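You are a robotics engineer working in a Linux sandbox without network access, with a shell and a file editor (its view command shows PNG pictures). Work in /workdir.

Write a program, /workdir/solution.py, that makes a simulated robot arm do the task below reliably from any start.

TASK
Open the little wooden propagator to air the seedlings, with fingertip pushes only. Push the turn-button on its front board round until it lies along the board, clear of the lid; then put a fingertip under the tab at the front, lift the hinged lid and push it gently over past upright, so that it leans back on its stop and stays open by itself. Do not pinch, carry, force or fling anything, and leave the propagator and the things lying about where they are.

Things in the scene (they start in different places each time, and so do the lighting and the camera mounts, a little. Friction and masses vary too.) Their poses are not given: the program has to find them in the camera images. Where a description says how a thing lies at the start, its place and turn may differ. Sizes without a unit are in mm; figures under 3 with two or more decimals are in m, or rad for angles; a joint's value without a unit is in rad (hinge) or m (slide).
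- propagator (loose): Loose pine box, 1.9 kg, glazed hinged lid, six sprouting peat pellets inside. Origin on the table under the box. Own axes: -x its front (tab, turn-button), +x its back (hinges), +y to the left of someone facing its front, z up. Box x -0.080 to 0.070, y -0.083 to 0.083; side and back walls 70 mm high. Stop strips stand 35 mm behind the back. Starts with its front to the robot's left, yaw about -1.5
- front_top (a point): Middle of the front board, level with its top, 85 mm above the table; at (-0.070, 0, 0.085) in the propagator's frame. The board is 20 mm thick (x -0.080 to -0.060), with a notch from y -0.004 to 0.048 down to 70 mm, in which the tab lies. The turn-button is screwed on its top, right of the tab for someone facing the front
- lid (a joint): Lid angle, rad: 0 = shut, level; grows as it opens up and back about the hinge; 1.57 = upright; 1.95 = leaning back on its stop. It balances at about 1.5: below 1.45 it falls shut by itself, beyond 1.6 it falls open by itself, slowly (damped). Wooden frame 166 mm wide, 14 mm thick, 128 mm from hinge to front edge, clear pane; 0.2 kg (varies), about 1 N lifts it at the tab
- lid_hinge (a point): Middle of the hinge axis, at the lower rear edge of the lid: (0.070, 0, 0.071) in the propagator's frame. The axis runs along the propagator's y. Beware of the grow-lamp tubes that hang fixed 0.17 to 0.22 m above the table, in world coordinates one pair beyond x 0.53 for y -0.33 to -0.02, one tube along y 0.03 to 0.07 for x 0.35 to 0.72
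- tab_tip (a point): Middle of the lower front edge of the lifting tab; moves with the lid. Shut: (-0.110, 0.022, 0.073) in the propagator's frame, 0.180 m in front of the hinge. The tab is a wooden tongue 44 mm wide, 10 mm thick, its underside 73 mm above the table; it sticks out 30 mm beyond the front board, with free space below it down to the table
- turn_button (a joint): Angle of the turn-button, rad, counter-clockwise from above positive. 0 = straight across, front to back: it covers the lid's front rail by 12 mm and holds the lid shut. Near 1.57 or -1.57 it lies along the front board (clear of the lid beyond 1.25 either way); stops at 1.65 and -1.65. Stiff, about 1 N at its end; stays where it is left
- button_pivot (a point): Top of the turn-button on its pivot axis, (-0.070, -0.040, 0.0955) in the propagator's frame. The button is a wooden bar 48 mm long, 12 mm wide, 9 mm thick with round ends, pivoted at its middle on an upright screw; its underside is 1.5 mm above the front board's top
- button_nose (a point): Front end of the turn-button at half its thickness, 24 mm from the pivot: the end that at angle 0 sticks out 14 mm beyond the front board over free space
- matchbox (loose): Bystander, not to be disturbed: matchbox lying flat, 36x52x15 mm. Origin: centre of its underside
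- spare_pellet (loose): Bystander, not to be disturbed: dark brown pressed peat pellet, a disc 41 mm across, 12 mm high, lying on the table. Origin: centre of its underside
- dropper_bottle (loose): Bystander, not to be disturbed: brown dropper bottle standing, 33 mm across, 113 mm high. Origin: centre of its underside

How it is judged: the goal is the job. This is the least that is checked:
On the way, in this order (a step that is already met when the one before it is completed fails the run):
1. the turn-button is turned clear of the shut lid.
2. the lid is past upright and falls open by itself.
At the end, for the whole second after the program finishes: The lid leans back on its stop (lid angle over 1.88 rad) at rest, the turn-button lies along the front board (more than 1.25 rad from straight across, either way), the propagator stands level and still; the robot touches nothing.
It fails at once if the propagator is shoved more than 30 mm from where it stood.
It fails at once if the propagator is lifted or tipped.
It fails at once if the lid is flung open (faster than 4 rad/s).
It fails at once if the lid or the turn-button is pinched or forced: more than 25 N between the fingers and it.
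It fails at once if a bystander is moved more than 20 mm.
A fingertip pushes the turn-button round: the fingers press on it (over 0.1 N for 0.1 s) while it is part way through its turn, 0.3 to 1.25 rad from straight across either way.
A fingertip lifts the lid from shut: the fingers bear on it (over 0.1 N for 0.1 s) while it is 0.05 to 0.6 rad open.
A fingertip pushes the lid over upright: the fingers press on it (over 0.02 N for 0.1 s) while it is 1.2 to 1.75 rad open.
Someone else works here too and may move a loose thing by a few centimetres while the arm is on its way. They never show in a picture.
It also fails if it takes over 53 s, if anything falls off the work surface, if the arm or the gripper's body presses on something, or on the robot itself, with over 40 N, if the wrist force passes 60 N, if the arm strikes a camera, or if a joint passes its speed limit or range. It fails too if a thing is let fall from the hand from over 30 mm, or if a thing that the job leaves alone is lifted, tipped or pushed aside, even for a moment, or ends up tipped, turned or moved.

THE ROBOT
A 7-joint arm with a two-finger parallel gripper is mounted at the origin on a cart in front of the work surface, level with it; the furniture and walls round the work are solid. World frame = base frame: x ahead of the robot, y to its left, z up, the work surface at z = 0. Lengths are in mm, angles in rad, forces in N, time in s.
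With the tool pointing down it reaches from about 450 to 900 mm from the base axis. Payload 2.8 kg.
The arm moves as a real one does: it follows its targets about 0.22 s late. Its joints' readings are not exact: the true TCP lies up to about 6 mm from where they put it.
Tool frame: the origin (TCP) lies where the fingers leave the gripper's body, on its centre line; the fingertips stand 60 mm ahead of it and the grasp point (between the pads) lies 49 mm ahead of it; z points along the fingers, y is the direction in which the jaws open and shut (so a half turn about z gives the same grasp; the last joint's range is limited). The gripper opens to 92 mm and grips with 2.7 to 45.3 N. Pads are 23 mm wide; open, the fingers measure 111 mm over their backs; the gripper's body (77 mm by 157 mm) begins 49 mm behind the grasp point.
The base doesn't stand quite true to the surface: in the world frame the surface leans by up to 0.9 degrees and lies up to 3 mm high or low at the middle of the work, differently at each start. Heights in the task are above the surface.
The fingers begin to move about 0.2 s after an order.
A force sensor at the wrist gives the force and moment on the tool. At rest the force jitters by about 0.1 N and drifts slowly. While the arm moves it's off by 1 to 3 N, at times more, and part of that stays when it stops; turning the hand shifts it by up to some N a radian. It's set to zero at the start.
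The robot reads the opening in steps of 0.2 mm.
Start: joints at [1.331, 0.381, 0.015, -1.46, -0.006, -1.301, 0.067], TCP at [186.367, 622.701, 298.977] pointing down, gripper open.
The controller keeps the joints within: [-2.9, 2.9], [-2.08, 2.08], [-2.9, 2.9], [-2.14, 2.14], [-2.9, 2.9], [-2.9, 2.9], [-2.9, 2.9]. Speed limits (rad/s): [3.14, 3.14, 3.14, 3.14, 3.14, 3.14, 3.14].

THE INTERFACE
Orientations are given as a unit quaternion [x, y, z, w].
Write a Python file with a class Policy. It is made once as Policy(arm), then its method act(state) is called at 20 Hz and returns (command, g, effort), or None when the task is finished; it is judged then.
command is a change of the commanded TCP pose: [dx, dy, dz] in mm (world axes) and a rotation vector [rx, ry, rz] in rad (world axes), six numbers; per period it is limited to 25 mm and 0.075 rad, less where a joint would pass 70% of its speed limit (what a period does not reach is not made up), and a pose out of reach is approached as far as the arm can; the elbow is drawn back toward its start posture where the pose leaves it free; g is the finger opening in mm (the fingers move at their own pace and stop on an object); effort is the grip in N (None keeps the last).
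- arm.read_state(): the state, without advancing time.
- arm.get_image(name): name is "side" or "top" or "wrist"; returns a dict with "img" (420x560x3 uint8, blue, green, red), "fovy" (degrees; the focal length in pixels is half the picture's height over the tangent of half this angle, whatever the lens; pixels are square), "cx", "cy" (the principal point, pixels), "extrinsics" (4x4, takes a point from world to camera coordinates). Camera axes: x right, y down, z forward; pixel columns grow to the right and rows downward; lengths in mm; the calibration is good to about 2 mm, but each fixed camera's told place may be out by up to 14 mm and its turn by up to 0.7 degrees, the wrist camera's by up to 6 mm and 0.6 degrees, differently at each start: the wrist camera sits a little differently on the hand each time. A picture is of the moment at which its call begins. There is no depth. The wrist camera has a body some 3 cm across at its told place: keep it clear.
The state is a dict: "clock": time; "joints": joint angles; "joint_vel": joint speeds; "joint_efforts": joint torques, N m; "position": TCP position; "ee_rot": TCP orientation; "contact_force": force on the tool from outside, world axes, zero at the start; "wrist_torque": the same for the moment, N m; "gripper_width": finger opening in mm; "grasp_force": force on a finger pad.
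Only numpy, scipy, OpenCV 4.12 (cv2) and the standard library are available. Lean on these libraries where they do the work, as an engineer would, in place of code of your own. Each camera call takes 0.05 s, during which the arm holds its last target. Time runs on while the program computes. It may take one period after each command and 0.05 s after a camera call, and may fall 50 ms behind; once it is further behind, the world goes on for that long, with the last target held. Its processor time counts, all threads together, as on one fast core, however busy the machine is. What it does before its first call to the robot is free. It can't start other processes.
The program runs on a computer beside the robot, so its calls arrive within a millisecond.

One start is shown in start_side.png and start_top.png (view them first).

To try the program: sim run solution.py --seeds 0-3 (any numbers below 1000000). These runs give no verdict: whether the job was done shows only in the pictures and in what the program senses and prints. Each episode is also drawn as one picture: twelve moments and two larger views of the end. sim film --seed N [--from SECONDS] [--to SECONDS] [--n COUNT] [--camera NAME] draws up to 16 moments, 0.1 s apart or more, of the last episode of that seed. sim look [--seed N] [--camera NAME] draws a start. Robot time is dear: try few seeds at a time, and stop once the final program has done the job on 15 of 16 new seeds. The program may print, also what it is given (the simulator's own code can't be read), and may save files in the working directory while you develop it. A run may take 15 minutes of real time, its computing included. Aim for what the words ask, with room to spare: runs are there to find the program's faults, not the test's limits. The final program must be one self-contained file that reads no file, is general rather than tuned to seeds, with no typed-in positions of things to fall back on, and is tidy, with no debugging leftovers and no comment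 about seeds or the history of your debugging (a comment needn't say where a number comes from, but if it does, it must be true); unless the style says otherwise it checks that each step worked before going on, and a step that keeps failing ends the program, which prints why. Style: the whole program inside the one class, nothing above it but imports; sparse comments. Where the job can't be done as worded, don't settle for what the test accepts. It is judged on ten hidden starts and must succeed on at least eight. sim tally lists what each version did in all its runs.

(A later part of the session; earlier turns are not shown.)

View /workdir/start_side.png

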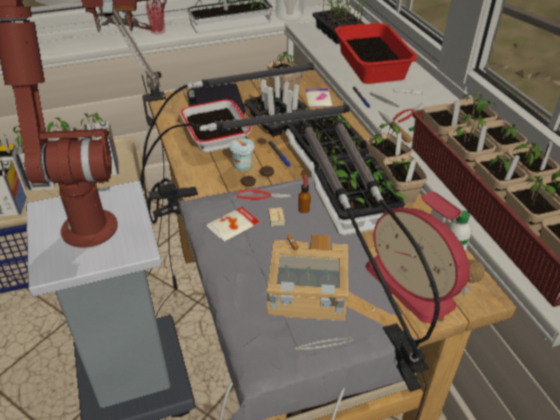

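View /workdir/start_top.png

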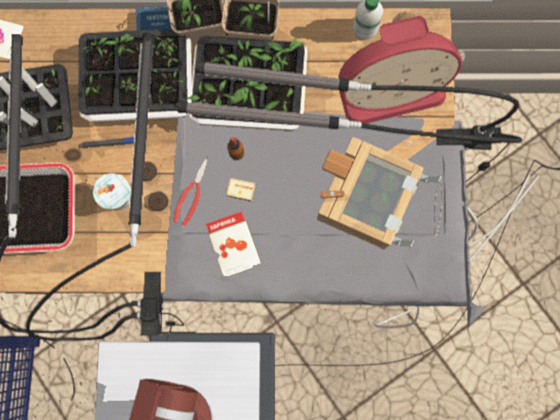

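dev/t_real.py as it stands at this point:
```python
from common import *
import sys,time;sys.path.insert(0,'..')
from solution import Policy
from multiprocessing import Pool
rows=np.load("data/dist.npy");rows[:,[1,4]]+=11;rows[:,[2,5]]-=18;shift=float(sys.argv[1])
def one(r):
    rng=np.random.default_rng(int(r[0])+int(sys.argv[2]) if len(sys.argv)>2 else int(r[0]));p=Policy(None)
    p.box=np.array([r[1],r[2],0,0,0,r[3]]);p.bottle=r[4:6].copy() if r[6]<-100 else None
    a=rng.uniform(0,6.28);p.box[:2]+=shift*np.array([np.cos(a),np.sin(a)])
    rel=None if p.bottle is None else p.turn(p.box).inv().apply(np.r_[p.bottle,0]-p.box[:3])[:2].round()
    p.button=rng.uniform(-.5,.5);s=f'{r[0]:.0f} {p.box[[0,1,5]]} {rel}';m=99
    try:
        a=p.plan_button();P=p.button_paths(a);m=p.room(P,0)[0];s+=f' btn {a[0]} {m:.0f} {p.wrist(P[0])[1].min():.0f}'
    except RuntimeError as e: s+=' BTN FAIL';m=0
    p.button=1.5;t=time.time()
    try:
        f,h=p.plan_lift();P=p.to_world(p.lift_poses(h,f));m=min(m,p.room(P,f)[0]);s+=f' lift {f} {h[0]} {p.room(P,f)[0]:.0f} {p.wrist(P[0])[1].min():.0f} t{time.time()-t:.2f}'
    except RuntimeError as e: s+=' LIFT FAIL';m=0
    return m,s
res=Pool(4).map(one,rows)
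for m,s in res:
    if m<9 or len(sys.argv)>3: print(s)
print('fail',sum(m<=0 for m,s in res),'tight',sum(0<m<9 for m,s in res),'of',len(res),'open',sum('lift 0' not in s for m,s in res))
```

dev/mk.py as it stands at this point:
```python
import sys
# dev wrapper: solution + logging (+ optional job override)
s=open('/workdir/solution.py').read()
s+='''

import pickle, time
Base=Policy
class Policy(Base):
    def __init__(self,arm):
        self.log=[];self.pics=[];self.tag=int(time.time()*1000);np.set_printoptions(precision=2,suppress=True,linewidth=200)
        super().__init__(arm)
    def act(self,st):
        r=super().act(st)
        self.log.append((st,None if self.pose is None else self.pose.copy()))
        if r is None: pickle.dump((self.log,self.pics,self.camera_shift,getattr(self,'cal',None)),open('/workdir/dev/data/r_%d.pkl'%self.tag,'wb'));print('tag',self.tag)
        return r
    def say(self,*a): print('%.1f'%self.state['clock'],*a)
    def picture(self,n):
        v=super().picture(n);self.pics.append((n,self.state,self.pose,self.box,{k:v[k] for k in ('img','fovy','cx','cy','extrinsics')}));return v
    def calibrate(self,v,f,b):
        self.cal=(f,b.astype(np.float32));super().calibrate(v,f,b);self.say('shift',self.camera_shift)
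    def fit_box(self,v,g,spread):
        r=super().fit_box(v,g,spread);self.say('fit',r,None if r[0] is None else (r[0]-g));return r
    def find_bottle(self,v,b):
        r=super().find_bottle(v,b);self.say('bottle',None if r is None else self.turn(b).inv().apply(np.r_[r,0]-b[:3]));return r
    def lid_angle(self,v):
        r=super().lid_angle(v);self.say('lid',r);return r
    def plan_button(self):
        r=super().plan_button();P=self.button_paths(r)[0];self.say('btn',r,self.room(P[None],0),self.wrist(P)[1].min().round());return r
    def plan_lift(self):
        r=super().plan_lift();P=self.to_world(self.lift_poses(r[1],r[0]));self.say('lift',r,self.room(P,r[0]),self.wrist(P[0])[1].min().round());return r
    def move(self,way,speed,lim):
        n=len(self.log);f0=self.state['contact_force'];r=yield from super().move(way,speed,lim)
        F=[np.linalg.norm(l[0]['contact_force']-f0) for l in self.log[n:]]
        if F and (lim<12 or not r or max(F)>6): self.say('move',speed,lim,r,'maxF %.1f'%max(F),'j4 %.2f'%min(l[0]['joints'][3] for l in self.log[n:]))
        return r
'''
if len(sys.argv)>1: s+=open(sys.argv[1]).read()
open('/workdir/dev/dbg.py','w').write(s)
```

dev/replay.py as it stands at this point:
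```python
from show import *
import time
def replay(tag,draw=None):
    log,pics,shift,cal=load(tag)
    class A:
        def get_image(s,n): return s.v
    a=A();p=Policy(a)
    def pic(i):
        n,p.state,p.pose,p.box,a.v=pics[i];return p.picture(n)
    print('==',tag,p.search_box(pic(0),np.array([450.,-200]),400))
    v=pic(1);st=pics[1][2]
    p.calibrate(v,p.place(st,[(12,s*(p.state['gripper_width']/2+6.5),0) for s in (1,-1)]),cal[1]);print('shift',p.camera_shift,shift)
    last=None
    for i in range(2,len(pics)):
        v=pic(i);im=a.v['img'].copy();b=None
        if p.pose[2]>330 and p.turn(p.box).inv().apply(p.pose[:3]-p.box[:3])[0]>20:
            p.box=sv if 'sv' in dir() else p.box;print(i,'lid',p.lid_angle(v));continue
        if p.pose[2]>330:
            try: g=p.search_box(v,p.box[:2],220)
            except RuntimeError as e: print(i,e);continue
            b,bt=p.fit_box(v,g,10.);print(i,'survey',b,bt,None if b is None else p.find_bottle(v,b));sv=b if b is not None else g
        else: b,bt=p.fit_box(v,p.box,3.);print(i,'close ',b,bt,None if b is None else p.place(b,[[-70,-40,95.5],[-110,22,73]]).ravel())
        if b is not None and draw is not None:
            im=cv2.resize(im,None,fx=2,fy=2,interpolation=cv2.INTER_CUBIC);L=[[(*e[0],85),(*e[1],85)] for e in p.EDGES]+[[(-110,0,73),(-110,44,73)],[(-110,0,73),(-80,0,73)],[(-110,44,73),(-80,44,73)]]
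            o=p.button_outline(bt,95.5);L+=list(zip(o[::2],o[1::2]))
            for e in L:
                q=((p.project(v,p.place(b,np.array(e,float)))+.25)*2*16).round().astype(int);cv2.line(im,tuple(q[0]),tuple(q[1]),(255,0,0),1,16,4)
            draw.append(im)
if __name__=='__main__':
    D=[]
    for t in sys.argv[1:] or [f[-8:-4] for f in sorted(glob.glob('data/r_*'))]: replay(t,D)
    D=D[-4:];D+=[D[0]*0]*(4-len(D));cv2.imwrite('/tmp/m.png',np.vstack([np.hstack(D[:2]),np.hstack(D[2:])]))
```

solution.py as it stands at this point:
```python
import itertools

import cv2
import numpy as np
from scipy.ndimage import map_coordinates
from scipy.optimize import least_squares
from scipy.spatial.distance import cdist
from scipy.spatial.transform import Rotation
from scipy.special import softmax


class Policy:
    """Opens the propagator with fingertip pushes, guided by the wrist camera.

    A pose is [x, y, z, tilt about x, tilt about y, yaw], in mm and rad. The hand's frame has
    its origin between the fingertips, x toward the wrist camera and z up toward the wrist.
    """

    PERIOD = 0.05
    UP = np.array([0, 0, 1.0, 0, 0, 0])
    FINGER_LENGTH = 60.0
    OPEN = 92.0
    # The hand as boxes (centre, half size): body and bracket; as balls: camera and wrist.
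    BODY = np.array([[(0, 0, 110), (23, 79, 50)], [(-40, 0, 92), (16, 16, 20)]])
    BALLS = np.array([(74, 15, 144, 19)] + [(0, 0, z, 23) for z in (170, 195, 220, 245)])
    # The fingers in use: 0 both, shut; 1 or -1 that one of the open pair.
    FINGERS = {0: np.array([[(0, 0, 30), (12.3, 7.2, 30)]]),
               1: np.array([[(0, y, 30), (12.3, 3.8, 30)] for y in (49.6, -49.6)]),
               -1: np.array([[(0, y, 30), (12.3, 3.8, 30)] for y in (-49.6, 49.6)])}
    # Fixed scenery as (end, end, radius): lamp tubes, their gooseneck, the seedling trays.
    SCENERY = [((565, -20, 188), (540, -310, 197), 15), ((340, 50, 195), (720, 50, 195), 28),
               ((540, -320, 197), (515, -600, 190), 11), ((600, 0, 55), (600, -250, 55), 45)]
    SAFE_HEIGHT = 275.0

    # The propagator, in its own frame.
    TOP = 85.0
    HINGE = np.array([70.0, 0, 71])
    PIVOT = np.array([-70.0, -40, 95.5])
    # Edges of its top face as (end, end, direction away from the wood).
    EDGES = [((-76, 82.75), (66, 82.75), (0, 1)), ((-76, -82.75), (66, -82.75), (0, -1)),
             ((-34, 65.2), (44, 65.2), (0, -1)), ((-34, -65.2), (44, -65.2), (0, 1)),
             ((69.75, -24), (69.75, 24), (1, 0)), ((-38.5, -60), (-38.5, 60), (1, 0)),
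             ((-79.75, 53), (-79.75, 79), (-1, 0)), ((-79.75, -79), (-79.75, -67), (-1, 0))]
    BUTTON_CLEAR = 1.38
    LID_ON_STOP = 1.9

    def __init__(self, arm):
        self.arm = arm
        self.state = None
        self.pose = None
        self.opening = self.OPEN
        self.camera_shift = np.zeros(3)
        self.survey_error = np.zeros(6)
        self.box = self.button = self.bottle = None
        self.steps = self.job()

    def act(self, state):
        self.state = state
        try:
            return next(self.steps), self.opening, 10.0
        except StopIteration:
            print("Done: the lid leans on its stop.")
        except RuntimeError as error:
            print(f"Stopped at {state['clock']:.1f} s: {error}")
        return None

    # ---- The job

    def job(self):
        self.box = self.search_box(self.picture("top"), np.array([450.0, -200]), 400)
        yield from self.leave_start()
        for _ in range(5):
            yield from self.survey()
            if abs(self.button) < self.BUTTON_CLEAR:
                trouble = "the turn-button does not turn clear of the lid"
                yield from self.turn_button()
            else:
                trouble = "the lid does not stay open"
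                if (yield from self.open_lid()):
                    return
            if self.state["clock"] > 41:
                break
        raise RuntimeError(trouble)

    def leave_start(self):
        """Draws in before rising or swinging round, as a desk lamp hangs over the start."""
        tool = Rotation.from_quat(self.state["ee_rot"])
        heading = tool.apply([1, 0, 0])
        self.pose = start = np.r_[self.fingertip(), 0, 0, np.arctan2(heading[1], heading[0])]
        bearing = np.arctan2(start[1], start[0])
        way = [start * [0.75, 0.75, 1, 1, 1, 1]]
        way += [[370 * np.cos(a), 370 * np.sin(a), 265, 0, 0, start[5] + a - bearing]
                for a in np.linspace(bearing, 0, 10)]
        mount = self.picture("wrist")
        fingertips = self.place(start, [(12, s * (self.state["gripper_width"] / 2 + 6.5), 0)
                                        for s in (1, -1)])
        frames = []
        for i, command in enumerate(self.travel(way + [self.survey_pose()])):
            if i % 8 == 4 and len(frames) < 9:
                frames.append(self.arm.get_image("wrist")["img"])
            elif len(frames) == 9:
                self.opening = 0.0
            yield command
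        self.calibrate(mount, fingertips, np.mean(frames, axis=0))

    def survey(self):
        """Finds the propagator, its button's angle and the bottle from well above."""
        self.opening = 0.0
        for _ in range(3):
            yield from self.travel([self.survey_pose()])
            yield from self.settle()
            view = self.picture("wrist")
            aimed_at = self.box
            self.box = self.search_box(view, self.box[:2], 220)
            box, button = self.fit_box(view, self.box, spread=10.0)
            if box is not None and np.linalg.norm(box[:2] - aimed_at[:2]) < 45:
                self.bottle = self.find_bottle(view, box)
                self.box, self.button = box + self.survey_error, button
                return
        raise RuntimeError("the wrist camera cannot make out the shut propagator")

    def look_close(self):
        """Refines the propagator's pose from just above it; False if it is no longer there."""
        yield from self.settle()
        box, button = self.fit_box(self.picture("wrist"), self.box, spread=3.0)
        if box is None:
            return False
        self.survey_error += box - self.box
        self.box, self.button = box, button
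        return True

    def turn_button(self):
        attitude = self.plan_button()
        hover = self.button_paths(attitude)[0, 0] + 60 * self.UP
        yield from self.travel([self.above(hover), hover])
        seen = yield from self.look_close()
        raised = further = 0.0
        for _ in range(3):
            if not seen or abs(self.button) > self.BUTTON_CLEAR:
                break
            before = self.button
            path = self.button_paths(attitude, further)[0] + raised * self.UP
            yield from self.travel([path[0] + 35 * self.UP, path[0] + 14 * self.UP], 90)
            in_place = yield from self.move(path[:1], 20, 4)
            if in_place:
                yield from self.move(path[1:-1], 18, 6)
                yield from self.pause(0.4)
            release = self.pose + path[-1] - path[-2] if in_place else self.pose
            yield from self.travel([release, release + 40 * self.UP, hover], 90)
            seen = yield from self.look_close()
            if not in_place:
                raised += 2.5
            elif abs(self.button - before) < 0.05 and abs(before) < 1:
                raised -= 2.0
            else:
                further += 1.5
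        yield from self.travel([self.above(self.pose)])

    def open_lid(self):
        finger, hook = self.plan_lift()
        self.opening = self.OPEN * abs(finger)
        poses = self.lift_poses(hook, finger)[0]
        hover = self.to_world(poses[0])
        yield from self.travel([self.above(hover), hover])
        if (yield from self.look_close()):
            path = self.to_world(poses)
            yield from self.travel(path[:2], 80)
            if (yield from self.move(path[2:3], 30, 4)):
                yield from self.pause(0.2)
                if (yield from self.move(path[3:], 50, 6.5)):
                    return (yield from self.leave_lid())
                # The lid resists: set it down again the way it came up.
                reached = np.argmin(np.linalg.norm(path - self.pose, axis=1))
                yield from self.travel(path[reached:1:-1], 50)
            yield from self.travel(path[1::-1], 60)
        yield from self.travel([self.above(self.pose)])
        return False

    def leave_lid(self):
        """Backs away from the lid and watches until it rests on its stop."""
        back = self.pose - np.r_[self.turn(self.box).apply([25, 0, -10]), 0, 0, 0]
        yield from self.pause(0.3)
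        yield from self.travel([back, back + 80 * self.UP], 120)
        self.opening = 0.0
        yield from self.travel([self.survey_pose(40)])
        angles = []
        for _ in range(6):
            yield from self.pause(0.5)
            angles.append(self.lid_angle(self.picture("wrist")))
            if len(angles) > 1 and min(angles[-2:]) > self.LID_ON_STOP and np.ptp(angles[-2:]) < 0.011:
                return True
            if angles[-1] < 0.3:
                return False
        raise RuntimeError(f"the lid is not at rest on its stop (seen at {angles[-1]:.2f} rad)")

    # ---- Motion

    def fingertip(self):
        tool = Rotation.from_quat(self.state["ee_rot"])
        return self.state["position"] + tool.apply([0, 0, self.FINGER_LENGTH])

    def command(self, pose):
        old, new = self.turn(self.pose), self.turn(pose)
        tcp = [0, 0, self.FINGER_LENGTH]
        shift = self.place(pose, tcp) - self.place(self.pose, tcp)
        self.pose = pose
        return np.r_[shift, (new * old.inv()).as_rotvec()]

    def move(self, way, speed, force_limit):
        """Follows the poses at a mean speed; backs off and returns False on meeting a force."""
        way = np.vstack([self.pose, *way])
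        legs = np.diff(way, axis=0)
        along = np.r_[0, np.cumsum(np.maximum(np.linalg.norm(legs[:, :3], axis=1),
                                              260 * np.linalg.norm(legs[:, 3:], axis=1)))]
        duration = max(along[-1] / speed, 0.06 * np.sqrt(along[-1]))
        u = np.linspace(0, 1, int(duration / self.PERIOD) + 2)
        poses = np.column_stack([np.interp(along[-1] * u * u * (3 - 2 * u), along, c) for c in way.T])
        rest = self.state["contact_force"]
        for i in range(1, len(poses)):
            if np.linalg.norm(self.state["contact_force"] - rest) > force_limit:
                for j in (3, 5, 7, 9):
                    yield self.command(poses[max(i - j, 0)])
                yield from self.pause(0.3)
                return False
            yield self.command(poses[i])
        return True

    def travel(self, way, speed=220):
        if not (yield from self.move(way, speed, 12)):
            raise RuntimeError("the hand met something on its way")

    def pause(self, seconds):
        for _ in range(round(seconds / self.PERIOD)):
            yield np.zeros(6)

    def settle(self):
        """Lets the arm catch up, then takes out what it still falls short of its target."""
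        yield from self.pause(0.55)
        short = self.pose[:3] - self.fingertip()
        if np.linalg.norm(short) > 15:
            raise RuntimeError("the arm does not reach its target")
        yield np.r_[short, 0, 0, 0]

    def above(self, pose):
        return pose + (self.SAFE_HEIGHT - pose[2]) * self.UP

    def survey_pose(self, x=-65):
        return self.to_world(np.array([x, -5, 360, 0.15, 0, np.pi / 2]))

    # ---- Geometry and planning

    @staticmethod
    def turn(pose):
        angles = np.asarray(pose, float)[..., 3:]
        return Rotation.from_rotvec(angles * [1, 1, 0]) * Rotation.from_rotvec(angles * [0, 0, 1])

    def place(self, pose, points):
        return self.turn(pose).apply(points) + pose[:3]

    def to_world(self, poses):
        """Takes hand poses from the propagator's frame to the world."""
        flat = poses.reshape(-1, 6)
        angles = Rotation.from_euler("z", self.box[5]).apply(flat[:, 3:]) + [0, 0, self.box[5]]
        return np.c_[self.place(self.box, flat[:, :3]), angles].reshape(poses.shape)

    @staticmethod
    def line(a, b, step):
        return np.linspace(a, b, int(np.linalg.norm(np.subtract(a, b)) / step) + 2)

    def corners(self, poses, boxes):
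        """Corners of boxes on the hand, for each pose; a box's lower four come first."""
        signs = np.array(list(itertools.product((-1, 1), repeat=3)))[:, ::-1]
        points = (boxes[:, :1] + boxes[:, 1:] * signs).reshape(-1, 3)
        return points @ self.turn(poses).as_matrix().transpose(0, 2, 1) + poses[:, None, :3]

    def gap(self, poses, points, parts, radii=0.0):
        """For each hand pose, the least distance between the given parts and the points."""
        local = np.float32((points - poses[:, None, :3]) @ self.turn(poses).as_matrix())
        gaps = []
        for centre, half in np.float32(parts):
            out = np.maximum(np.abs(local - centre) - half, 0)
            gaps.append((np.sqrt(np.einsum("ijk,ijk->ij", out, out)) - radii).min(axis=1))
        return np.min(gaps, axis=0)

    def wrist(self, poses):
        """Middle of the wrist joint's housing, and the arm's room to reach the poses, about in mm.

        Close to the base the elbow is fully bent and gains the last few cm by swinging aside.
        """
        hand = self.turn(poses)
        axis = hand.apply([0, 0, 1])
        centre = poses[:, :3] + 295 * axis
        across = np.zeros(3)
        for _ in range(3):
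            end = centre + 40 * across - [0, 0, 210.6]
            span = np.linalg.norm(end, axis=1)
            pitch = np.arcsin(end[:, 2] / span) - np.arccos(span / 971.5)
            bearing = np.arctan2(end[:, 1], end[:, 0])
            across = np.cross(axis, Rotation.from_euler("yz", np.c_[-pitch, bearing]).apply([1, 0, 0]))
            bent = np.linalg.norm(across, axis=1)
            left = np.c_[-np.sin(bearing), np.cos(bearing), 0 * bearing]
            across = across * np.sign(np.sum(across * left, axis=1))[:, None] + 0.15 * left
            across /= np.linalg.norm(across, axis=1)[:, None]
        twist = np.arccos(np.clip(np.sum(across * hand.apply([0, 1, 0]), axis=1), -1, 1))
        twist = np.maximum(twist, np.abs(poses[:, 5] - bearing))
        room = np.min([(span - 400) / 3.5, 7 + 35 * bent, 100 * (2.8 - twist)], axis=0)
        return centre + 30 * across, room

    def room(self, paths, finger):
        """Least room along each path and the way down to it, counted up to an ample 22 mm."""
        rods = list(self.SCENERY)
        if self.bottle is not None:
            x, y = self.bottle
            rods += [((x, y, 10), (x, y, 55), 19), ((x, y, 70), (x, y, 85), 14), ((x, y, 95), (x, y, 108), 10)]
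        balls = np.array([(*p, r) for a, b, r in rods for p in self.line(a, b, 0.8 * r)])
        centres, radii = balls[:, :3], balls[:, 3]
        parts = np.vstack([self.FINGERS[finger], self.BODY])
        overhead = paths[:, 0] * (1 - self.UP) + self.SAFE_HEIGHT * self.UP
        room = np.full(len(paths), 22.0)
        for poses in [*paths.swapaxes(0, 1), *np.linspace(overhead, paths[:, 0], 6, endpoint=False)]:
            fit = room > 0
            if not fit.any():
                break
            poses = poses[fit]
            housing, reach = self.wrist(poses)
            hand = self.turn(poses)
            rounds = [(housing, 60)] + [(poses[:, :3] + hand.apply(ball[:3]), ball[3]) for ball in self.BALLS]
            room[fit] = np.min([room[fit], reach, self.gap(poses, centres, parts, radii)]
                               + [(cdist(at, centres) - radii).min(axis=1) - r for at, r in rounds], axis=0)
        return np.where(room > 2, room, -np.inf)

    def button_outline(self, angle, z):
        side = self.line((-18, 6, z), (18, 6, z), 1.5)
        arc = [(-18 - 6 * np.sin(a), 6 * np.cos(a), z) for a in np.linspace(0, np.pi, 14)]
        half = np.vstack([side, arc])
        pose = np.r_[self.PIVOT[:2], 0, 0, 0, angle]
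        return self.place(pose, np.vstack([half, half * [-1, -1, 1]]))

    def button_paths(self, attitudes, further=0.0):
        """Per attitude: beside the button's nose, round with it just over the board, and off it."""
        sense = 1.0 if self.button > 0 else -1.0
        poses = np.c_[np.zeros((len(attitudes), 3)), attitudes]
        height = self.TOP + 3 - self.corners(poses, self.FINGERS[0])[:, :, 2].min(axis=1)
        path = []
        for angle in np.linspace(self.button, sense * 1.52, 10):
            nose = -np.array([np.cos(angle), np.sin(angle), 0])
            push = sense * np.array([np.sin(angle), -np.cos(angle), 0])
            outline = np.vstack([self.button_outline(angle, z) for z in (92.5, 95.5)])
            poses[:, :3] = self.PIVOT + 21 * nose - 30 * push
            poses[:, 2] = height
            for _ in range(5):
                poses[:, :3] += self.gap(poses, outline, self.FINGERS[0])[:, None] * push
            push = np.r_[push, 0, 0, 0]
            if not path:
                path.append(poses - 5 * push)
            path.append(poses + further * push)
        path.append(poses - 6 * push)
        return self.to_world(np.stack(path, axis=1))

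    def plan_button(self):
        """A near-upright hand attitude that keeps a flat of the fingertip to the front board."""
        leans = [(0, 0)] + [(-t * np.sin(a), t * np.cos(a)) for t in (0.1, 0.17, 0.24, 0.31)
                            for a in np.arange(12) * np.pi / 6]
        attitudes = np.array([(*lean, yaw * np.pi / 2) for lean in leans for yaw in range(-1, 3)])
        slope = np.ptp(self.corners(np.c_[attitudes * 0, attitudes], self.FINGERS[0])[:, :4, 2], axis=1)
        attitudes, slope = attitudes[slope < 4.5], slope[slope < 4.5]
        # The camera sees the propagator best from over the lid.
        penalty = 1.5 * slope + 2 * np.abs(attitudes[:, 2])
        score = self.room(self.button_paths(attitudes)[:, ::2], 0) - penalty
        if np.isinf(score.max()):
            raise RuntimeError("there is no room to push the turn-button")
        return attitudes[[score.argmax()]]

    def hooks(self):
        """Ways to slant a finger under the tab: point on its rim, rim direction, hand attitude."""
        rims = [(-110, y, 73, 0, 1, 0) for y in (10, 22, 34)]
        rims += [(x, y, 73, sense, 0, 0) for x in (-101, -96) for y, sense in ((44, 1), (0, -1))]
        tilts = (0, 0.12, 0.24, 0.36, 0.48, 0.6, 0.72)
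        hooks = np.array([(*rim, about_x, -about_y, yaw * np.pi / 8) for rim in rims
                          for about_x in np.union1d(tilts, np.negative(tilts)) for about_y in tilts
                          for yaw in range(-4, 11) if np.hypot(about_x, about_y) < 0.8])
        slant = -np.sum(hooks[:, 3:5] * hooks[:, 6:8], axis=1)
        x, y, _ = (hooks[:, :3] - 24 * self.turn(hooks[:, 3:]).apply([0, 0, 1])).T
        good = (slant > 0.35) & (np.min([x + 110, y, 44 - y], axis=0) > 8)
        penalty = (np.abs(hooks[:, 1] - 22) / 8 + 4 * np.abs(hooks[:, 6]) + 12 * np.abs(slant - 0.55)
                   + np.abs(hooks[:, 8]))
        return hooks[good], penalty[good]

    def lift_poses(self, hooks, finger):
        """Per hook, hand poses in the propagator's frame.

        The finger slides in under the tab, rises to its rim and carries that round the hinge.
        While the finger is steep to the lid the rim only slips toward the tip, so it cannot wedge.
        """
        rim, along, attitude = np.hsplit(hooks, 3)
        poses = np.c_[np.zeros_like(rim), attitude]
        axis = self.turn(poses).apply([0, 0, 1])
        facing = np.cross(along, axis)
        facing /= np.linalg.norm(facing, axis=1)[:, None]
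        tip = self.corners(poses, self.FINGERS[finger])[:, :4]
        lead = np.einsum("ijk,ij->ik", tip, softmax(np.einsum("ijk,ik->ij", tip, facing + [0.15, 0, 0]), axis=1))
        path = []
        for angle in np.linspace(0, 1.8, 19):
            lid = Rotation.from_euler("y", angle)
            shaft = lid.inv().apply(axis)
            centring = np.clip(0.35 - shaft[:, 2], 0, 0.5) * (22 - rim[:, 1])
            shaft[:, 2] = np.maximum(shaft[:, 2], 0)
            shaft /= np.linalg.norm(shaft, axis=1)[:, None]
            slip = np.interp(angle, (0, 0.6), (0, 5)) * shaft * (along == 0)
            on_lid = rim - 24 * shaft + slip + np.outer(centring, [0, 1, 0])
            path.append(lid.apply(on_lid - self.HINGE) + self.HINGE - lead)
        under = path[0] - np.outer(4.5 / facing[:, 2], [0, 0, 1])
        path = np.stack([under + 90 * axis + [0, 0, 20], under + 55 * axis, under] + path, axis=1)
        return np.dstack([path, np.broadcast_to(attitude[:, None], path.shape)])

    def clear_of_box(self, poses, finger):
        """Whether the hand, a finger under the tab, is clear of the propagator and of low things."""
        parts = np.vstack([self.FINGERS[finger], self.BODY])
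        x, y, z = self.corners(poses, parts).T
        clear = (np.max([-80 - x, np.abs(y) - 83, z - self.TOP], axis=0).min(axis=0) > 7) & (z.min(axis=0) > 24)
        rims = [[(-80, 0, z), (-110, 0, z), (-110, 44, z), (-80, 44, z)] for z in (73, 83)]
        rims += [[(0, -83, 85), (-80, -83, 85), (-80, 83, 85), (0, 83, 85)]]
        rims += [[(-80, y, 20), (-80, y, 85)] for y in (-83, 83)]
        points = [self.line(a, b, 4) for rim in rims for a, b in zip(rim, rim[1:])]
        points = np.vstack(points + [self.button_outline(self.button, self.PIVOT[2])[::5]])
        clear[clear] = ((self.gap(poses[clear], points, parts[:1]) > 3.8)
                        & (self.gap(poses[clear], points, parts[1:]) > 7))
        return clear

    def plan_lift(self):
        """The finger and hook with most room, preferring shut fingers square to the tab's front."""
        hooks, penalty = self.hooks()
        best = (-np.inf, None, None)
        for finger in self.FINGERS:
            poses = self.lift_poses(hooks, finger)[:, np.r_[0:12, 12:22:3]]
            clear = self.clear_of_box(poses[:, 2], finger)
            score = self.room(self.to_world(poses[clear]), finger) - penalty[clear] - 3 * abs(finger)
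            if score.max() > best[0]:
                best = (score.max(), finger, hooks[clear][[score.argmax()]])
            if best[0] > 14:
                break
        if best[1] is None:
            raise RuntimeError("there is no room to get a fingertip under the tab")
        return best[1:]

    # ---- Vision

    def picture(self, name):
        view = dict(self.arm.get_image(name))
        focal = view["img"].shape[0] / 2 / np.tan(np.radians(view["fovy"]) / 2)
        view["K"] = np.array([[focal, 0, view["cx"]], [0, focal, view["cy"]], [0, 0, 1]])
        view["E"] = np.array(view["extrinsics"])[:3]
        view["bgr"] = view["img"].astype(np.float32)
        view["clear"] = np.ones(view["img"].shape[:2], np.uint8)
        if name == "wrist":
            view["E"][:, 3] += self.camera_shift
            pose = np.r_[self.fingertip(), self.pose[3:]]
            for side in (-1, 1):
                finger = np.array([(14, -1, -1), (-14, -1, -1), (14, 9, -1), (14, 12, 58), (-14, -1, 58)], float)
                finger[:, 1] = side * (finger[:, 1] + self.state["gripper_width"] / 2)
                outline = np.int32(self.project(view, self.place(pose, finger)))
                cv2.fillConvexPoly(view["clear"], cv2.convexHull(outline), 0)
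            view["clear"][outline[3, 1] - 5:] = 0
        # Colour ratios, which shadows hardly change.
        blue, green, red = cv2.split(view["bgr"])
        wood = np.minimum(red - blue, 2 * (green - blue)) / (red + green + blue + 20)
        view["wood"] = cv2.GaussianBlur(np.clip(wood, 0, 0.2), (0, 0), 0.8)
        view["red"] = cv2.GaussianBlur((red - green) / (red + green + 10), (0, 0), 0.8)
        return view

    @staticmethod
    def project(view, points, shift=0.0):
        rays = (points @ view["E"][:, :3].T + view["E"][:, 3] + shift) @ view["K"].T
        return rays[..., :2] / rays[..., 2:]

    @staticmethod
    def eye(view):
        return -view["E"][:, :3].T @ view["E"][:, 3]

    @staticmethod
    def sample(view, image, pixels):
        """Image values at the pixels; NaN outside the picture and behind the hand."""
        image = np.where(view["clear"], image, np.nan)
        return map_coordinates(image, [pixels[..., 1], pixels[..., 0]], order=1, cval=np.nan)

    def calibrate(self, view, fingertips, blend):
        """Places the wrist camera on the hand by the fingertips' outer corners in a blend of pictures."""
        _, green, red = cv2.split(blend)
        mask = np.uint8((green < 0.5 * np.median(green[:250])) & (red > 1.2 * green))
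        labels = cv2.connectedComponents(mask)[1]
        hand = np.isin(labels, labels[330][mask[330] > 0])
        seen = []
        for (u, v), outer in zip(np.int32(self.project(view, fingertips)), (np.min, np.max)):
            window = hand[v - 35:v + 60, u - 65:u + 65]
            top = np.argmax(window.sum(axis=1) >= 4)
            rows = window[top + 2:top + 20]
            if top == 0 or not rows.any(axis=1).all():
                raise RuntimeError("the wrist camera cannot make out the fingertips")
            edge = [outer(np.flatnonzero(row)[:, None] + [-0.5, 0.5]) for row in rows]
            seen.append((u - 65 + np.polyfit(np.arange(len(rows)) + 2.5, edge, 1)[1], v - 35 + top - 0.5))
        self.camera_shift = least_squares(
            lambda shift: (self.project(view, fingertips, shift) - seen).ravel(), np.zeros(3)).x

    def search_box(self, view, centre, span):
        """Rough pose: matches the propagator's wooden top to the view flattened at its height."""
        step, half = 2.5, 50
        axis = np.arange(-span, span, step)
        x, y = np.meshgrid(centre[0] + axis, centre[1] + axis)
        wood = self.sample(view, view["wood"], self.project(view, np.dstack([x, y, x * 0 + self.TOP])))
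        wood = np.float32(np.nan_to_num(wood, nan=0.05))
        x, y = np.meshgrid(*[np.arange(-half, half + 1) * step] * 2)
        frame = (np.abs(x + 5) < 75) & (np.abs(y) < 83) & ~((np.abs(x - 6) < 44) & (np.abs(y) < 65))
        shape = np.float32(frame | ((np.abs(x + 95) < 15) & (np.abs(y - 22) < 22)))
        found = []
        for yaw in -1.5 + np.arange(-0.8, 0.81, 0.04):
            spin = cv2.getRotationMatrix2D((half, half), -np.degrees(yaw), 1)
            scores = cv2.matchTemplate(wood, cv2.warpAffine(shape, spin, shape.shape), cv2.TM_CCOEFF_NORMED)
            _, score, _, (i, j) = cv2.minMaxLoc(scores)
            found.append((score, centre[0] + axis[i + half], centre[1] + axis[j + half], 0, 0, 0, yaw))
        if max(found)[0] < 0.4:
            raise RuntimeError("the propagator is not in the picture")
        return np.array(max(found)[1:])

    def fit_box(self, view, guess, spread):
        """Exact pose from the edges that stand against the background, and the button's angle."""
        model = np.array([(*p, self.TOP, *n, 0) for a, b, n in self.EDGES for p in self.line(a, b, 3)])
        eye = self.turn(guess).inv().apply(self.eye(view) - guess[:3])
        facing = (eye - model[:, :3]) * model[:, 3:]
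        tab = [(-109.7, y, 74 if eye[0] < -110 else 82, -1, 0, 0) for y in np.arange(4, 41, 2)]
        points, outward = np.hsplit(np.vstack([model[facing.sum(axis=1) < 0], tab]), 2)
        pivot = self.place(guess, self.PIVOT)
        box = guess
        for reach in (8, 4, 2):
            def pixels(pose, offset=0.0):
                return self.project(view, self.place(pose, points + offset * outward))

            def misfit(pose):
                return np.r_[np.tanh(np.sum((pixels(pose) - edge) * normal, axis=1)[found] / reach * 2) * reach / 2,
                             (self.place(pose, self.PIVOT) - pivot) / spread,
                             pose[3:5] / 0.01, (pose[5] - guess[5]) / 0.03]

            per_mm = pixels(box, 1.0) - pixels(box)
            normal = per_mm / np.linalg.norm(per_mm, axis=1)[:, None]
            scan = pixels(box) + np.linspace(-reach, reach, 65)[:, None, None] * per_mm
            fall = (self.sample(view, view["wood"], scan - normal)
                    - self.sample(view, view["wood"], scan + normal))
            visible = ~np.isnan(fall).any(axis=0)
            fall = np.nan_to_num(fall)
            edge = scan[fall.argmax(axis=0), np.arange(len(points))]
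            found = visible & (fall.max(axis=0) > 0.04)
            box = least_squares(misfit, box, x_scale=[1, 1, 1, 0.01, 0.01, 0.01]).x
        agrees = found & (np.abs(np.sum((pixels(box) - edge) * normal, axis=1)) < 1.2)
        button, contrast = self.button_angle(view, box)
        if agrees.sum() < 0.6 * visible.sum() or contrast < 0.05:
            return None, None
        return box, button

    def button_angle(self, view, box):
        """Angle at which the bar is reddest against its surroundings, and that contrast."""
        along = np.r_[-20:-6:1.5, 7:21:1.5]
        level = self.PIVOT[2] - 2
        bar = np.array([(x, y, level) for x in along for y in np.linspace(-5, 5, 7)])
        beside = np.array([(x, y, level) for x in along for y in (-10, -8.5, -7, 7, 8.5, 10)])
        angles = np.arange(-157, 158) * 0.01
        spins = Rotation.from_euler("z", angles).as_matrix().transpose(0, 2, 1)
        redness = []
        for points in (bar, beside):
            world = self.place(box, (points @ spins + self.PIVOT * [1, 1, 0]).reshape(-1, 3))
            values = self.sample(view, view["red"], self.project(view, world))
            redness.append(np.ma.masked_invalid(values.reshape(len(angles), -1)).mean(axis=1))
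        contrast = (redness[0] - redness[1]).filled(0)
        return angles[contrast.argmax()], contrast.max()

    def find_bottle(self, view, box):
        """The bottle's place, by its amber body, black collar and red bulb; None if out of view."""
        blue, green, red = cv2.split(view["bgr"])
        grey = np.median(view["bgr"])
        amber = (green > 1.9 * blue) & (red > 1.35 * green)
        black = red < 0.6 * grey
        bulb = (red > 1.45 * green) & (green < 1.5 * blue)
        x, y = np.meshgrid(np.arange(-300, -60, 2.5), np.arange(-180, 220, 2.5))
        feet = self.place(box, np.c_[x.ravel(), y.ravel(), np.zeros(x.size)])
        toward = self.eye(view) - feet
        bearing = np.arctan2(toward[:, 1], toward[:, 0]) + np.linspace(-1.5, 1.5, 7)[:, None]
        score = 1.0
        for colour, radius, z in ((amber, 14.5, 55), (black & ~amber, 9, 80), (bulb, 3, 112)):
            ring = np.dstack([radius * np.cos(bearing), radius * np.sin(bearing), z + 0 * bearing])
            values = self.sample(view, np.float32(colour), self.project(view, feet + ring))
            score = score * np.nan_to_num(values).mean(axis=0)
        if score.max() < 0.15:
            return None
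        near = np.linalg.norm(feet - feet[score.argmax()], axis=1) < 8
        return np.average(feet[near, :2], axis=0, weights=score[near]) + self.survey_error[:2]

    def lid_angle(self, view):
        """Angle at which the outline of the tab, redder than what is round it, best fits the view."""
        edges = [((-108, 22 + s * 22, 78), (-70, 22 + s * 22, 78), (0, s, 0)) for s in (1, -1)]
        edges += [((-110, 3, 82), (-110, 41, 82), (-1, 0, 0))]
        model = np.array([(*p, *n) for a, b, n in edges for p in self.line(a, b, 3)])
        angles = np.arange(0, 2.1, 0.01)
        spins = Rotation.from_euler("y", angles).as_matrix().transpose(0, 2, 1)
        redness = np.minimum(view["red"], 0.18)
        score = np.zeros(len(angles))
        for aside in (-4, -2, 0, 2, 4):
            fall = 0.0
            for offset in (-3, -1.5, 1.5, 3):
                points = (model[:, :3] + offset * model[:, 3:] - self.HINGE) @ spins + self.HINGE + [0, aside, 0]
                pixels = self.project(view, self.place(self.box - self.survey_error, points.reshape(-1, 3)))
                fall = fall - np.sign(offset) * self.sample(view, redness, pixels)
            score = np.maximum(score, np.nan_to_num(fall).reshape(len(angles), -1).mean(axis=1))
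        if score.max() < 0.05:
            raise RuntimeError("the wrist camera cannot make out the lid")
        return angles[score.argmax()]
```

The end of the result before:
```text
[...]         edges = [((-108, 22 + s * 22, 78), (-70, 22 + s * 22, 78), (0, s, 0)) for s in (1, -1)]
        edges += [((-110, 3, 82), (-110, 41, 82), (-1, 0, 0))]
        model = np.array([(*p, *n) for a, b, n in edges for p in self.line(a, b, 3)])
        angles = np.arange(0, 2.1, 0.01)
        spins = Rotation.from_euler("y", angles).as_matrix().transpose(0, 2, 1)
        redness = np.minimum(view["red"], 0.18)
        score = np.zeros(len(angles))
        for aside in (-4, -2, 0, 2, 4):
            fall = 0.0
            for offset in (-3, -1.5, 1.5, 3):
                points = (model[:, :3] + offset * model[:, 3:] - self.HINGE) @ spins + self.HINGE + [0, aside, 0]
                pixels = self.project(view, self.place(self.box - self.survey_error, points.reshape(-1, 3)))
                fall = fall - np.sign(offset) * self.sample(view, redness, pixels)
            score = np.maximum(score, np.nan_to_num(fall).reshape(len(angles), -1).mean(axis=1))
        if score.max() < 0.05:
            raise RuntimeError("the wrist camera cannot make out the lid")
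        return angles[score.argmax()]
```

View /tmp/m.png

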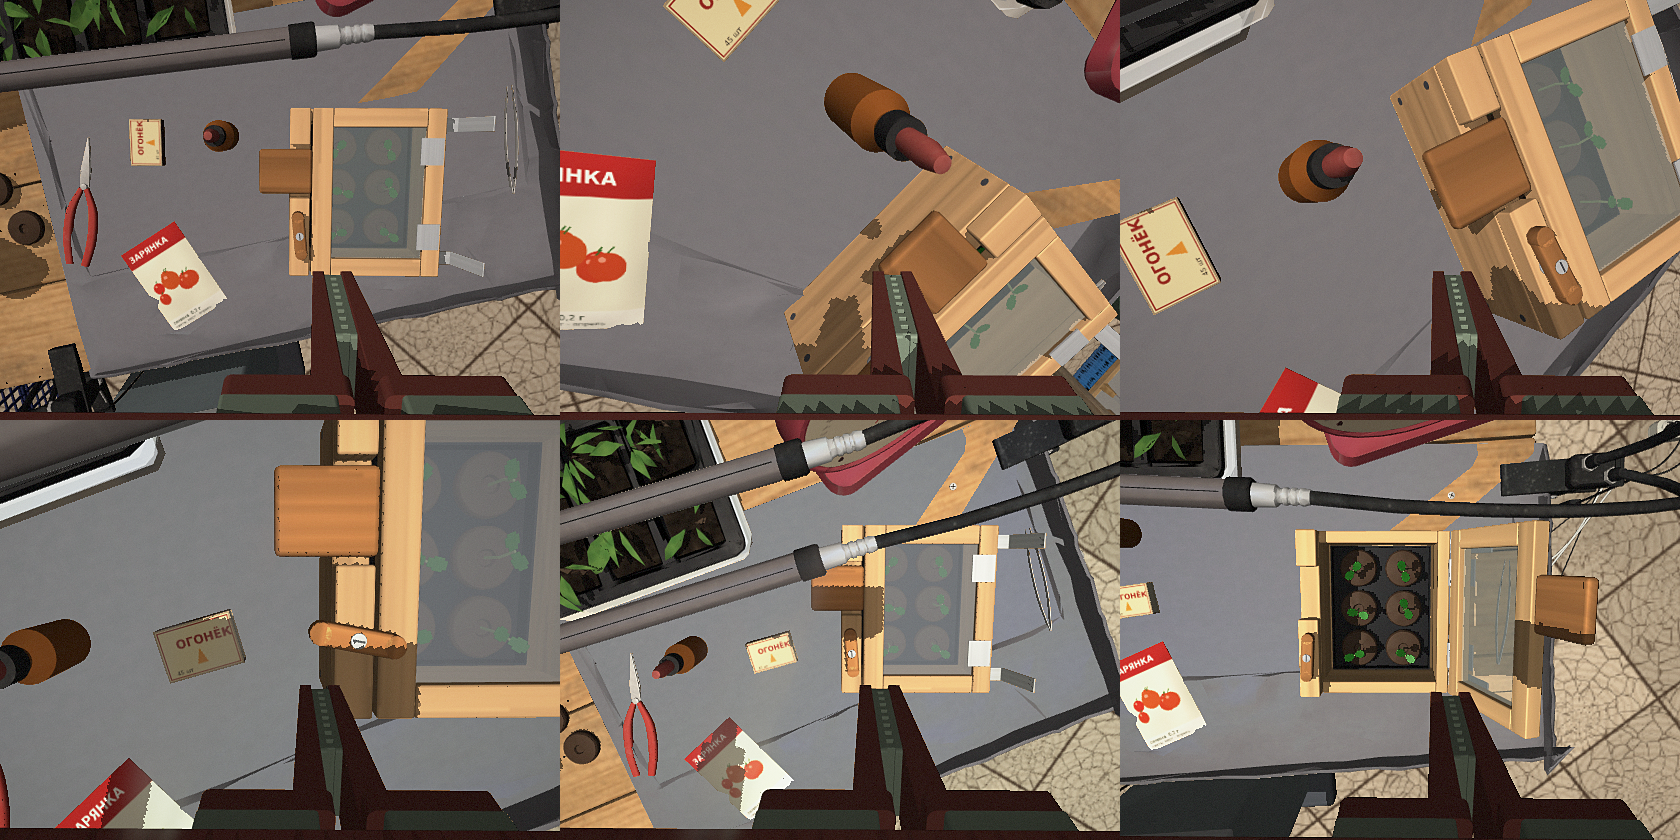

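```bash
cd /workdir; python3 - <<'E'
s=open('solution.py').read()
def between(a,b,new):
    global s
    i=s.index(a);j=s.index(b,i) if b else len(s);s=s[:i]+new+s[j:]
def rep(a,b):
    global s
    assert s.count(a)==1,a;s=s.replace(a,b)
# vision
between('    def fit_box','    def button_angle','''    def fit_box(self, view, guess, spread):
        """Exact pose from the edges that stand against the background; None if they disagree."""
        model = np.array([(*p, self.TOP, *n, 0) for a, b, n in self.EDGES for p in self.line(a, b, 3)])
        eye = self.turn(guess).inv().apply(self.eye(view) - guess[:3])
        model = model[np.sum((eye - model[:, :3]) * model[:, 3:], axis=1) < 0]
        # The tab's end shows only where the table lies behind it, not the front board.
        if (-110 - eye[0]) * 74 / (eye[2] - 74) < 24:
            tab = [(-109.7, y, 74 if eye[0] < -110 else 82, -1, 0, 0) for y in range(4, 41, 2)]
            model = np.vstack([model, tab])
        points, outward = np.hsplit(model, 2)
        pivot = self.place(guess, self.PIVOT)

        def pixels(pose, offset=0.0):
            return self.project(view, self.place(pose, points + offset * outward))

        def off_edge(pose):
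            return np.sum((pixels(pose) - edge) * normal, axis=1)

        def misfit(pose):
            return np.r_[np.tanh(2 * off_edge(pose)[found] / reach) * reach / 3,
                         (self.place(pose, self.PIVOT) - pivot) / spread,
                         pose[3:5] / 0.01, (pose[5] - guess[5]) / 0.03]

        box = guess
        for reach in (8, 4, 2):
            per_mm = pixels(box, 1.0) - pixels(box)
            normal = per_mm / np.linalg.norm(per_mm, axis=1)[:, None]
            scan = pixels(box) + np.linspace(-reach, reach, 65)[:, None, None] * per_mm
            fall = (self.sample(view, view["wood"], scan - normal)
                    - self.sample(view, view["wood"], scan + normal))
            visible = ~np.isnan(fall).any(axis=0)
            fall = np.nan_to_num(fall)
            edge = scan[fall.argmax(axis=0), np.arange(len(points))]
            found = visible & (fall.max(axis=0) > 0.04)
            box = least_squares(misfit, box, x_scale=[1, 1, 1, 0.01, 0.01, 0.01]).x
        agrees = found & (np.abs(off_edge(box)) < 1.2)
        for facing in (outward[:, :2] != 0).T:
            if np.sum(agrees & facing) < 0.4 * np.sum(visible & facing) - 3:
                return None
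        return box

''')
rep('"""Angle at which the bar is reddest against its surroundings, and that contrast."""','"""Angle at which the bar is reddest against its surroundings; None if it is not there."""')
rep('return angles[contrast.argmax()], contrast.max()','return angles[contrast.argmax()] if contrast.max() > 0.04 else None')
rep('''            box, button = self.fit_box(view, self.box, spread=10.0)
            if box is not None and np.linalg.norm(box[:2] - aimed_at[:2]) < 45:
                self.bottle = self.find_bottle(view, box)
                self.box, self.button = box + self.survey_error, button
                return
''','''            box = self.fit_box(view, self.box, spread=10.0)
            if box is None or np.linalg.norm(box[:2] - aimed_at[:2]) > 45:
                continue
            self.button = self.button_angle(view, box)
            if self.button is not None:
                self.bottle = self.find_bottle(view, box)
                self.box = box + self.survey_error
                return
''')
between('    def look_close','    def turn_button','''    def look_close(self):
        """Refines the propagator's pose from just above it; gives the view, or None if it has moved."""
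        yield from self.settle()
        view = self.picture("wrist")
        box = self.fit_box(view, self.box, spread=2.5)
        if box is None:
            return None
        self.survey_error += box - self.box
        self.box = box
        return view

    def look_at_button(self):
        view = yield from self.look_close()
        self.button = None if view is None else self.button_angle(view, self.box)

''')
s=s.replace('seen = yield from self.look_close()','yield from self.look_at_button()')
rep('if not seen or abs(self.button) > self.BUTTON_CLEAR:','if self.button is None or abs(self.button) > self.BUTTON_DONE:')
rep('''            elif abs(self.button - before) < 0.05 and abs(before) < 1:''','''            elif self.button is not None and abs(self.button - before) < 0.05 and abs(before) < 1:''')
rep('    BUTTON_CLEAR = 1.38\n','    # The button is pushed until past DONE; the lid is lifted only when it is past CLEAR.\n    BUTTON_DONE, BUTTON_CLEAR = 1.42, 1.34\n')
rep('angles = np.arange(0, 2.1, 0.01)','angles = np.r_[0, 1.5:2.1:0.01]')
rep('redness = np.minimum(view["red"], 0.18)','redness = np.clip(view["red"], 0.04, 0.2)')
rep('"""Angle at which the outline of the tab, redder than what is round it, best fits the view."""','"""Angle, shut or past upright, at which the reddish tab\'s outline best fits the view."""')
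# planner
rep('            fit = room > 0\n','            fit = room > -12\n')
rep('        return np.where(room > 2, room, -np.inf)\n','        return room\n')
rep('100 * (2.8 - twist)','100 * (2.9 - twist)')
rep('''        score = self.room(self.button_paths(attitudes)[:, ::2], 0) - penalty
        if np.isinf(score.max()):
            raise RuntimeError("there is no room to push the turn-button")
        return attitudes[[score.argmax()]]
''','''        room = self.room(self.button_paths(attitudes)[:, ::2], 0)
        best = self.merit(room, penalty).argmax()
        if room[best] < 0:
            raise RuntimeError("there is no room to push the turn-button")
        return attitudes[[best]]
''')
rep('''    def button_outline''','''    @staticmethod
    def merit(room, penalty):
        """Room comes first where it is scarce."""
        return room + 4 * np.minimum(room - 10, 0) - penalty

    def button_outline''')
between('        hooks = np.array([(*rim, about_x','    def lift_poses','''        return np.array([(*rim, about_x, -about_y, yaw * np.pi / 8) for rim in rims
                         for about_x in np.union1d(tilts, np.negative(tilts)) for about_y in tilts
                         for yaw in range(-3, 11) if np.hypot(about_x, about_y) < 0.8])

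''')
between('    def plan_lift','    # ---- Vision','''    def rate_hooks(self, hooks, finger):
        """(merit, room, finger, hook) of each hook that gets well under the tab."""
        slant = -np.sum(hooks[:, 3:5] * hooks[:, 6:8], axis=1)
        x, y, _ = (hooks[:, :3] - 24 * self.turn(hooks[:, 3:]).apply([0, 0, 1])).T
        on_rim = np.where(hooks[:, 4] == 0, hooks[:, 0] + 110, 22 - np.abs(hooks[:, 1] - 22))
        good = (slant > 0.33) & (np.min([x + 110, y, 44 - y], axis=0) > 7.5) & (on_rim > 5)
        # Shut fingers square to the tab's front, seen by the camera from over the lid, are best.
        penalty = (np.abs(hooks[:, 1] - 22) / 8 + 4 * np.abs(hooks[:, 6]) + 12 * np.abs(slant - 0.55)
                   + 1.5 * np.abs(hooks[:, 8]) + 3 * abs(finger))
        poses = self.lift_poses(hooks, finger)[:, np.r_[0:12, 12:22:3]]
        good &= self.clear_of_box(poses[:, 2], finger)
        if not good.any():
            return []
        room = self.room(self.to_world(poses[good]), finger)
        return list(zip(self.merit(room, penalty[good]), room, itertools.repeat(finger), hooks[good]))

    def plan_lift(self):
        """The best finger and hook of a coarse grid, refined by random steps if room is scarce."""
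        random = np.random.default_rng(0)
        grid = self.hooks()
        grid = grid[np.sum(grid[:, 3:5] * grid[:, 6:8], axis=1) < -0.33]
        rated = [entry for finger in self.FINGERS for entry in self.rate_hooks(grid, finger)]
        for scale in (1.0, 0.7, 0.4, 0):
            rated.sort(key=lambda entry: -entry[0])
            _, room, finger, hook = rated[0]
            if room > 10 or scale == 0:
                break
            for tried in self.FINGERS:
                parents = [entry[3] for entry in rated if entry[2] == tried][:15]
                hooks = np.repeat(parents, 20, axis=0)
                hooks[:, :3] += hooks[:, 3:6] * random.normal(0, 4 * scale, (len(hooks), 1))
                hooks[:, 6:] += random.normal(0, scale, (len(hooks), 3)) * [0.07, 0.07, 0.18]
                rated += self.rate_hooks(hooks, tried)
        if room < 0:
            raise RuntimeError("there is no room to get a fingertip under the tab")
        return finger, hook[None]

''')
open('solution.py','w').write(s)
m=open('dev/mk.py').read()
m=m.replace("self.say('fit',r,None if r[0] is None else (r[0]-g));return r","self.say('fit',r,None if r is None else (r-g));return r\n    def button_angle(self,v,b):\n        r=super().button_angle(v,b);self.say('button',r);return r")
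open('dev/mk.py','w').write(m)
r=open('dev/replay.py').read()
r=r.replace("b,bt=p.fit_box(v,g,10.);","b=p.fit_box(v,g,10.);bt=None if b is None else p.button_angle(v,b);").replace("b,bt=p.fit_box(v,p.box,3.);","b=p.fit_box(v,p.box,2.5);bt=None if b is None else p.button_angle(v,b);").replace("button_outline(bt,","button_outline(bt or 0,")
open('dev/replay.py','w').write(r)
E
cd dev; python3 replay.py;  OMP_NUM_THREADS=1 python3 t_real.py 0 | sed 's/  */ /g'; OMP_NUM_THREADS=1 python3 t_real.py 25 | sed 's/  */ /g'
```

```text
== 1319 [ 370.   -390.      0.      0.      0.     -1.62]
shift [ 2.33 -2.96  0.79] [ 2.33 -2.9   1.46]
2 survey [ 379.65 -390.54    0.94    0.01    0.     -1.59] -0.47000000000000003 [ 545.17 -110.23]
3 close  [ 378.99 -391.26    1.01   -0.      0.     -1.59] -0.44 [ 340.57 -320.12   96.31  403.19 -281.34   73.42]
4 close  [ 379.   -391.2     0.85   -0.      0.     -1.59] -1.51 [ 340.53 -320.01   96.1   403.23 -281.3    73.3 ]
5 survey [ 379.61 -391.34    1.05    0.01    0.     -1.6 ] -1.46 [ 545.36 -109.89]
== 2343 [ 445.   -380.      0.      0.      0.     -1.62]
shift [1.98 5.84 1.36] [1.97 5.93 1.92]
2 survey [ 436.87 -383.36   -0.55    0.     -0.     -1.63] 0.09 [537.75 -99.42]
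3 close  [ 436.36 -382.19    0.44   -0.      0.     -1.63] 0.11 [ 401.03 -309.79   96.    465.35 -273.75   73.33]
4 close  [ 436.56 -382.27    0.6     0.     -0.     -1.63] 1.51 [ 400.75 -310.08   96.14  465.15 -273.95   73.84]
5 survey [ 436.76 -383.54    1.23    0.     -0.     -1.63] 1.5 [ 537.43 -100.32]
6 close  [ 436.69 -382.38    0.44    0.     -0.     -1.63] 1.52 [ 401.01 -310.26   96.08  465.45 -274.19   73.8 ]
7 lid 1.9500000000000004
8 lid 1.9500000000000004
== 2360 [ 417.5 -330.     0.     0.     0.    -1.3]
shift [ 0.86 -0.69  3.47] [0. 0. 0.]
== 2366 [ 415.   -382.5     0.      0.      0.     -1.22]
shift [ 1.16  2.03 -3.08] [ 1.06  2.12 -2.44]
2 survey [ 417.58 -370.33    0.38    0.01    0.     -1.2 ] -0.41000000000000003 None
3 close  [ 419.95 -371.76    0.79   -0.     -0.01   -1.2 ] -0.39 [ 356.44 -320.96   95.69  399.75 -261.15   73.39]
4 close  [ 419.78 -371.71    0.83   -0.     -0.     -1.2 ] -1.5 [ 356.62 -320.98   96.    399.83 -261.15   73.57]
5 survey [ 417.5  -371.14    1.04    0.      0.     -1.2 ] -1.51 None
6 close  [ 420.26 -371.04   -2.5     0.01   -0.01   -1.2 ] -1.5 [ 356.72 -321.27   92.93  400.5  -261.41   71.7 ]
7 lid 1.9400000000000004
8 the propagator is not in the picture
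== 3566 [ 387.5  -340.      0.      0.      0.     -1.78]
shift [2.83 5.8  2.32] [2.83 5.8  2.32]
2 survey [ 406.77 -343.6    -0.14   -0.     -0.     -1.79] -0.35000000000000003 [ 495.03 -204.79]
3 close  [ 407.39 -341.45   -0.1    -0.     -0.     -1.78] -0.35000000000000003 [ 382.82 -264.33   95.14  451.99 -238.46   72.83]
4 close  [ 407.34 -341.2    -0.05   -0.     -0.     -1.79] -1.49 [ 382.96 -263.96   95.14  452.09 -238.13   72.67]
5 survey [ 406.82 -344.24    1.25   -0.     -0.     -1.79] -1.45 [ 495.38 -204.66]
6 close  [ 409.33 -341.53    1.66   -0.     -0.01   -1.78] None [ 384.28 -264.45   96.8   453.44 -238.41   74.68]
7 survey [ 406.55 -344.37    0.49   -0.      0.     -1.79] -1.46 [ 494.65 -204.74]
8 close  [ 409.35 -341.99    1.29   -0.     -0.01   -1.78] None [ 384.31 -264.86   96.4   453.49 -238.86   74.29]
9 survey [ 406.96 -344.13    1.51   -0.     -0.     -1.79] -1.43 [ 494.82 -205.06]
10 close  [ 407.86 -341.89    0.72   -0.01   -0.     -1.79] -1.45 [ 383.81 -264.17   95.6   453.08 -238.78   73.09]
11 survey [ 406.79 -344.08   -0.18   -0.     -0.     -1.78] -1.46 [ 495.6  -204.14]
12 close  [ 409.36 -342.12    0.89   -0.     -0.01   -1.78] None [ 384.34 -264.96   95.98  453.54 -239.     73.89]
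== 1802 [ 462.5  -357.5     0.      0.      0.     -1.98]
shift [-2.04  3.11 -0.14] [-2.04  3.11 -0.14]
2 survey [ 457.05 -375.04    1.98    0.01   -0.     -1.98] -0.17 [ 504.79 -119.47]
3 close  [ 456.83 -374.41    4.12    0.     -0.     -1.98] -0.17 [ 447.86 -294.32   99.65  520.74 -282.4    77.35]
4 close  [ 456.97 -374.47    4.45    0.     -0.     -1.98] -1.48 [ 447.73 -294.41   99.97  520.62 -282.36   77.79]
5 survey [ 457.07 -375.01    3.89    0.01   -0.     -1.98] -1.49 [ 505.61 -121.88]
15 [ 453.5 -408. -1.98] [-289. -32.] btn [ 0.17 -0. 1.57] 17 30 LIFT FAIL
19 [ 456. -373. -1.98] [-240. -68.] btn [ 0.17 -0. 1.57] 19 26 LIFT FAIL
24 [ 448.5 -375.5 -1.82] [-150. -66.] btn [ 0.17 -0. 1.57] 22 22 lift 0 [-101.32 0. 73. -1. 0. 0. 0.43 0.01 0.04] 1 11 t4.05
58 [ 438.5 -393. -1.98] [-188. -52.] btn [ 0.17 -0. 1.57] 22 25 lift 0 [-100.07 0. 73. -1. 0. 0. 0.58 0.03 0. ] 3 3 t4.03
73 [ 453.5 -375.5 -0.86] [-159. 207.] btn [0. 0. 0.] 22 33 lift 0 [-110. 22. 73. 0. 1. 0. -0.6 -0.36 0. ] 8 10 t4.30
98 [ 418.5 -385.5 -2.06] [-289. -44.] btn [ 0.1 -0. 1.57] 22 27 lift 0 [-99.12 0. 73. -1. 0. 0. 0.43 -0.05 -0.06] 7 7 t4.92
112 [ 408.5 -323. -2.1] [-262. -9.] btn [0.05 0.09 0. ] 21 21 lift 1 [-110. 5.74 73. 0. 1. 0. 0.1 -0.41 0.09] 9 18 t3.45
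fail 2 tight 5 of 126 open 83
11 [ 425.78 -324.94 -1.78] [-130. 31.] btn [0. 0. 0.] 22 22 lift 1 [-110. 5.1 73. 0. 1. 0. 0.12 -0.83 1.5 ] 6 6 t5.94
15 [ 444.65 -431.38 -1.98] [-314. -33.] btn [ 0.17 -0. 1.57] 22 30 lift 0 [-101.53 0. 73. -1. 0. 0. 0.64 0.01 -0.06] 2 4 t5.10
19 [ 434.08 -360.98 -1.98] [-237. -43.] btn [ 0.1 -0. 1.57] 21 25 lift 0 [-101.34 0. 73. -1. 0. 0. 0.48 0.05 -0.02] 5 5 t5.10
24 [ 436.44 -353.6 -1.82] [-131. -49.] btn [0. 0. 1.57] 13 28 lift 1 [-110. 14.6 73. 0. 1. 0. 0.3 -0.63 1.54] 2 2 t3.92
30 [ 440.75 -368.1 -1.7 ] [-135. -66.] btn [0. 0. 0.] 15 31 lift 0 [-110. 7.52 73. 0. 1. 0. 0.25 -0.35 -0.86] 8 9 t5.88
44 [ 443.95 -340.6 -1.54] [-163. -18.] btn [0. 0. 0.] 22 25 lift 1 [-110. 34.74 73. 0. 1. 0. 0.02 -0.74 1.09] 4 4 t5.88
58 [ 429.46 -369.69 -1.98] [-170. -35.] btn [ 0.1 -0. 1.57] 22 25 lift 0 [-110. 24.13 73. 0. 1. 0. 0.2 -0.46 1.88] 1 31 t6.15
66 [ 483.15 -419.59 -1.74] [-316. -12.] btn [ 0.17 -0. 1.57] 15 31 LIFT FAIL
70 [ 372.72 -363.45 -1.62] [-146. 15.] btn [-0.17 0. 0. ] 22 23 lift 1 [-99.72 44. 73. 1. 0. 0. -0.42 0.01 0.06] 7 40 t4.61
93 [ 468.39 -377.85 -1.82] [-303. 6.] btn [ 0.17 -0. 1.57] 17 27 LIFT FAIL
98 [ 441.92 -394.24 -2.06] [-285. -69.] btn [ 0.17 -0. 1.57] 17 28 lift 0 [-110. 6.21 73. 0. 1. 0. 0.25 -0.35 1.97] 0 28 t3.10
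112 [ 427.11 -306.3 -2.1 ] [-238. -17.] btn [0.09 0.05 1.57] 20 20 lift 0 [-95.47 0. 73. -1. 0. 0. 0.41 -0.09 -0.03] 1 2 t3.92
fail 2 tight 10 of 126 open 73
```

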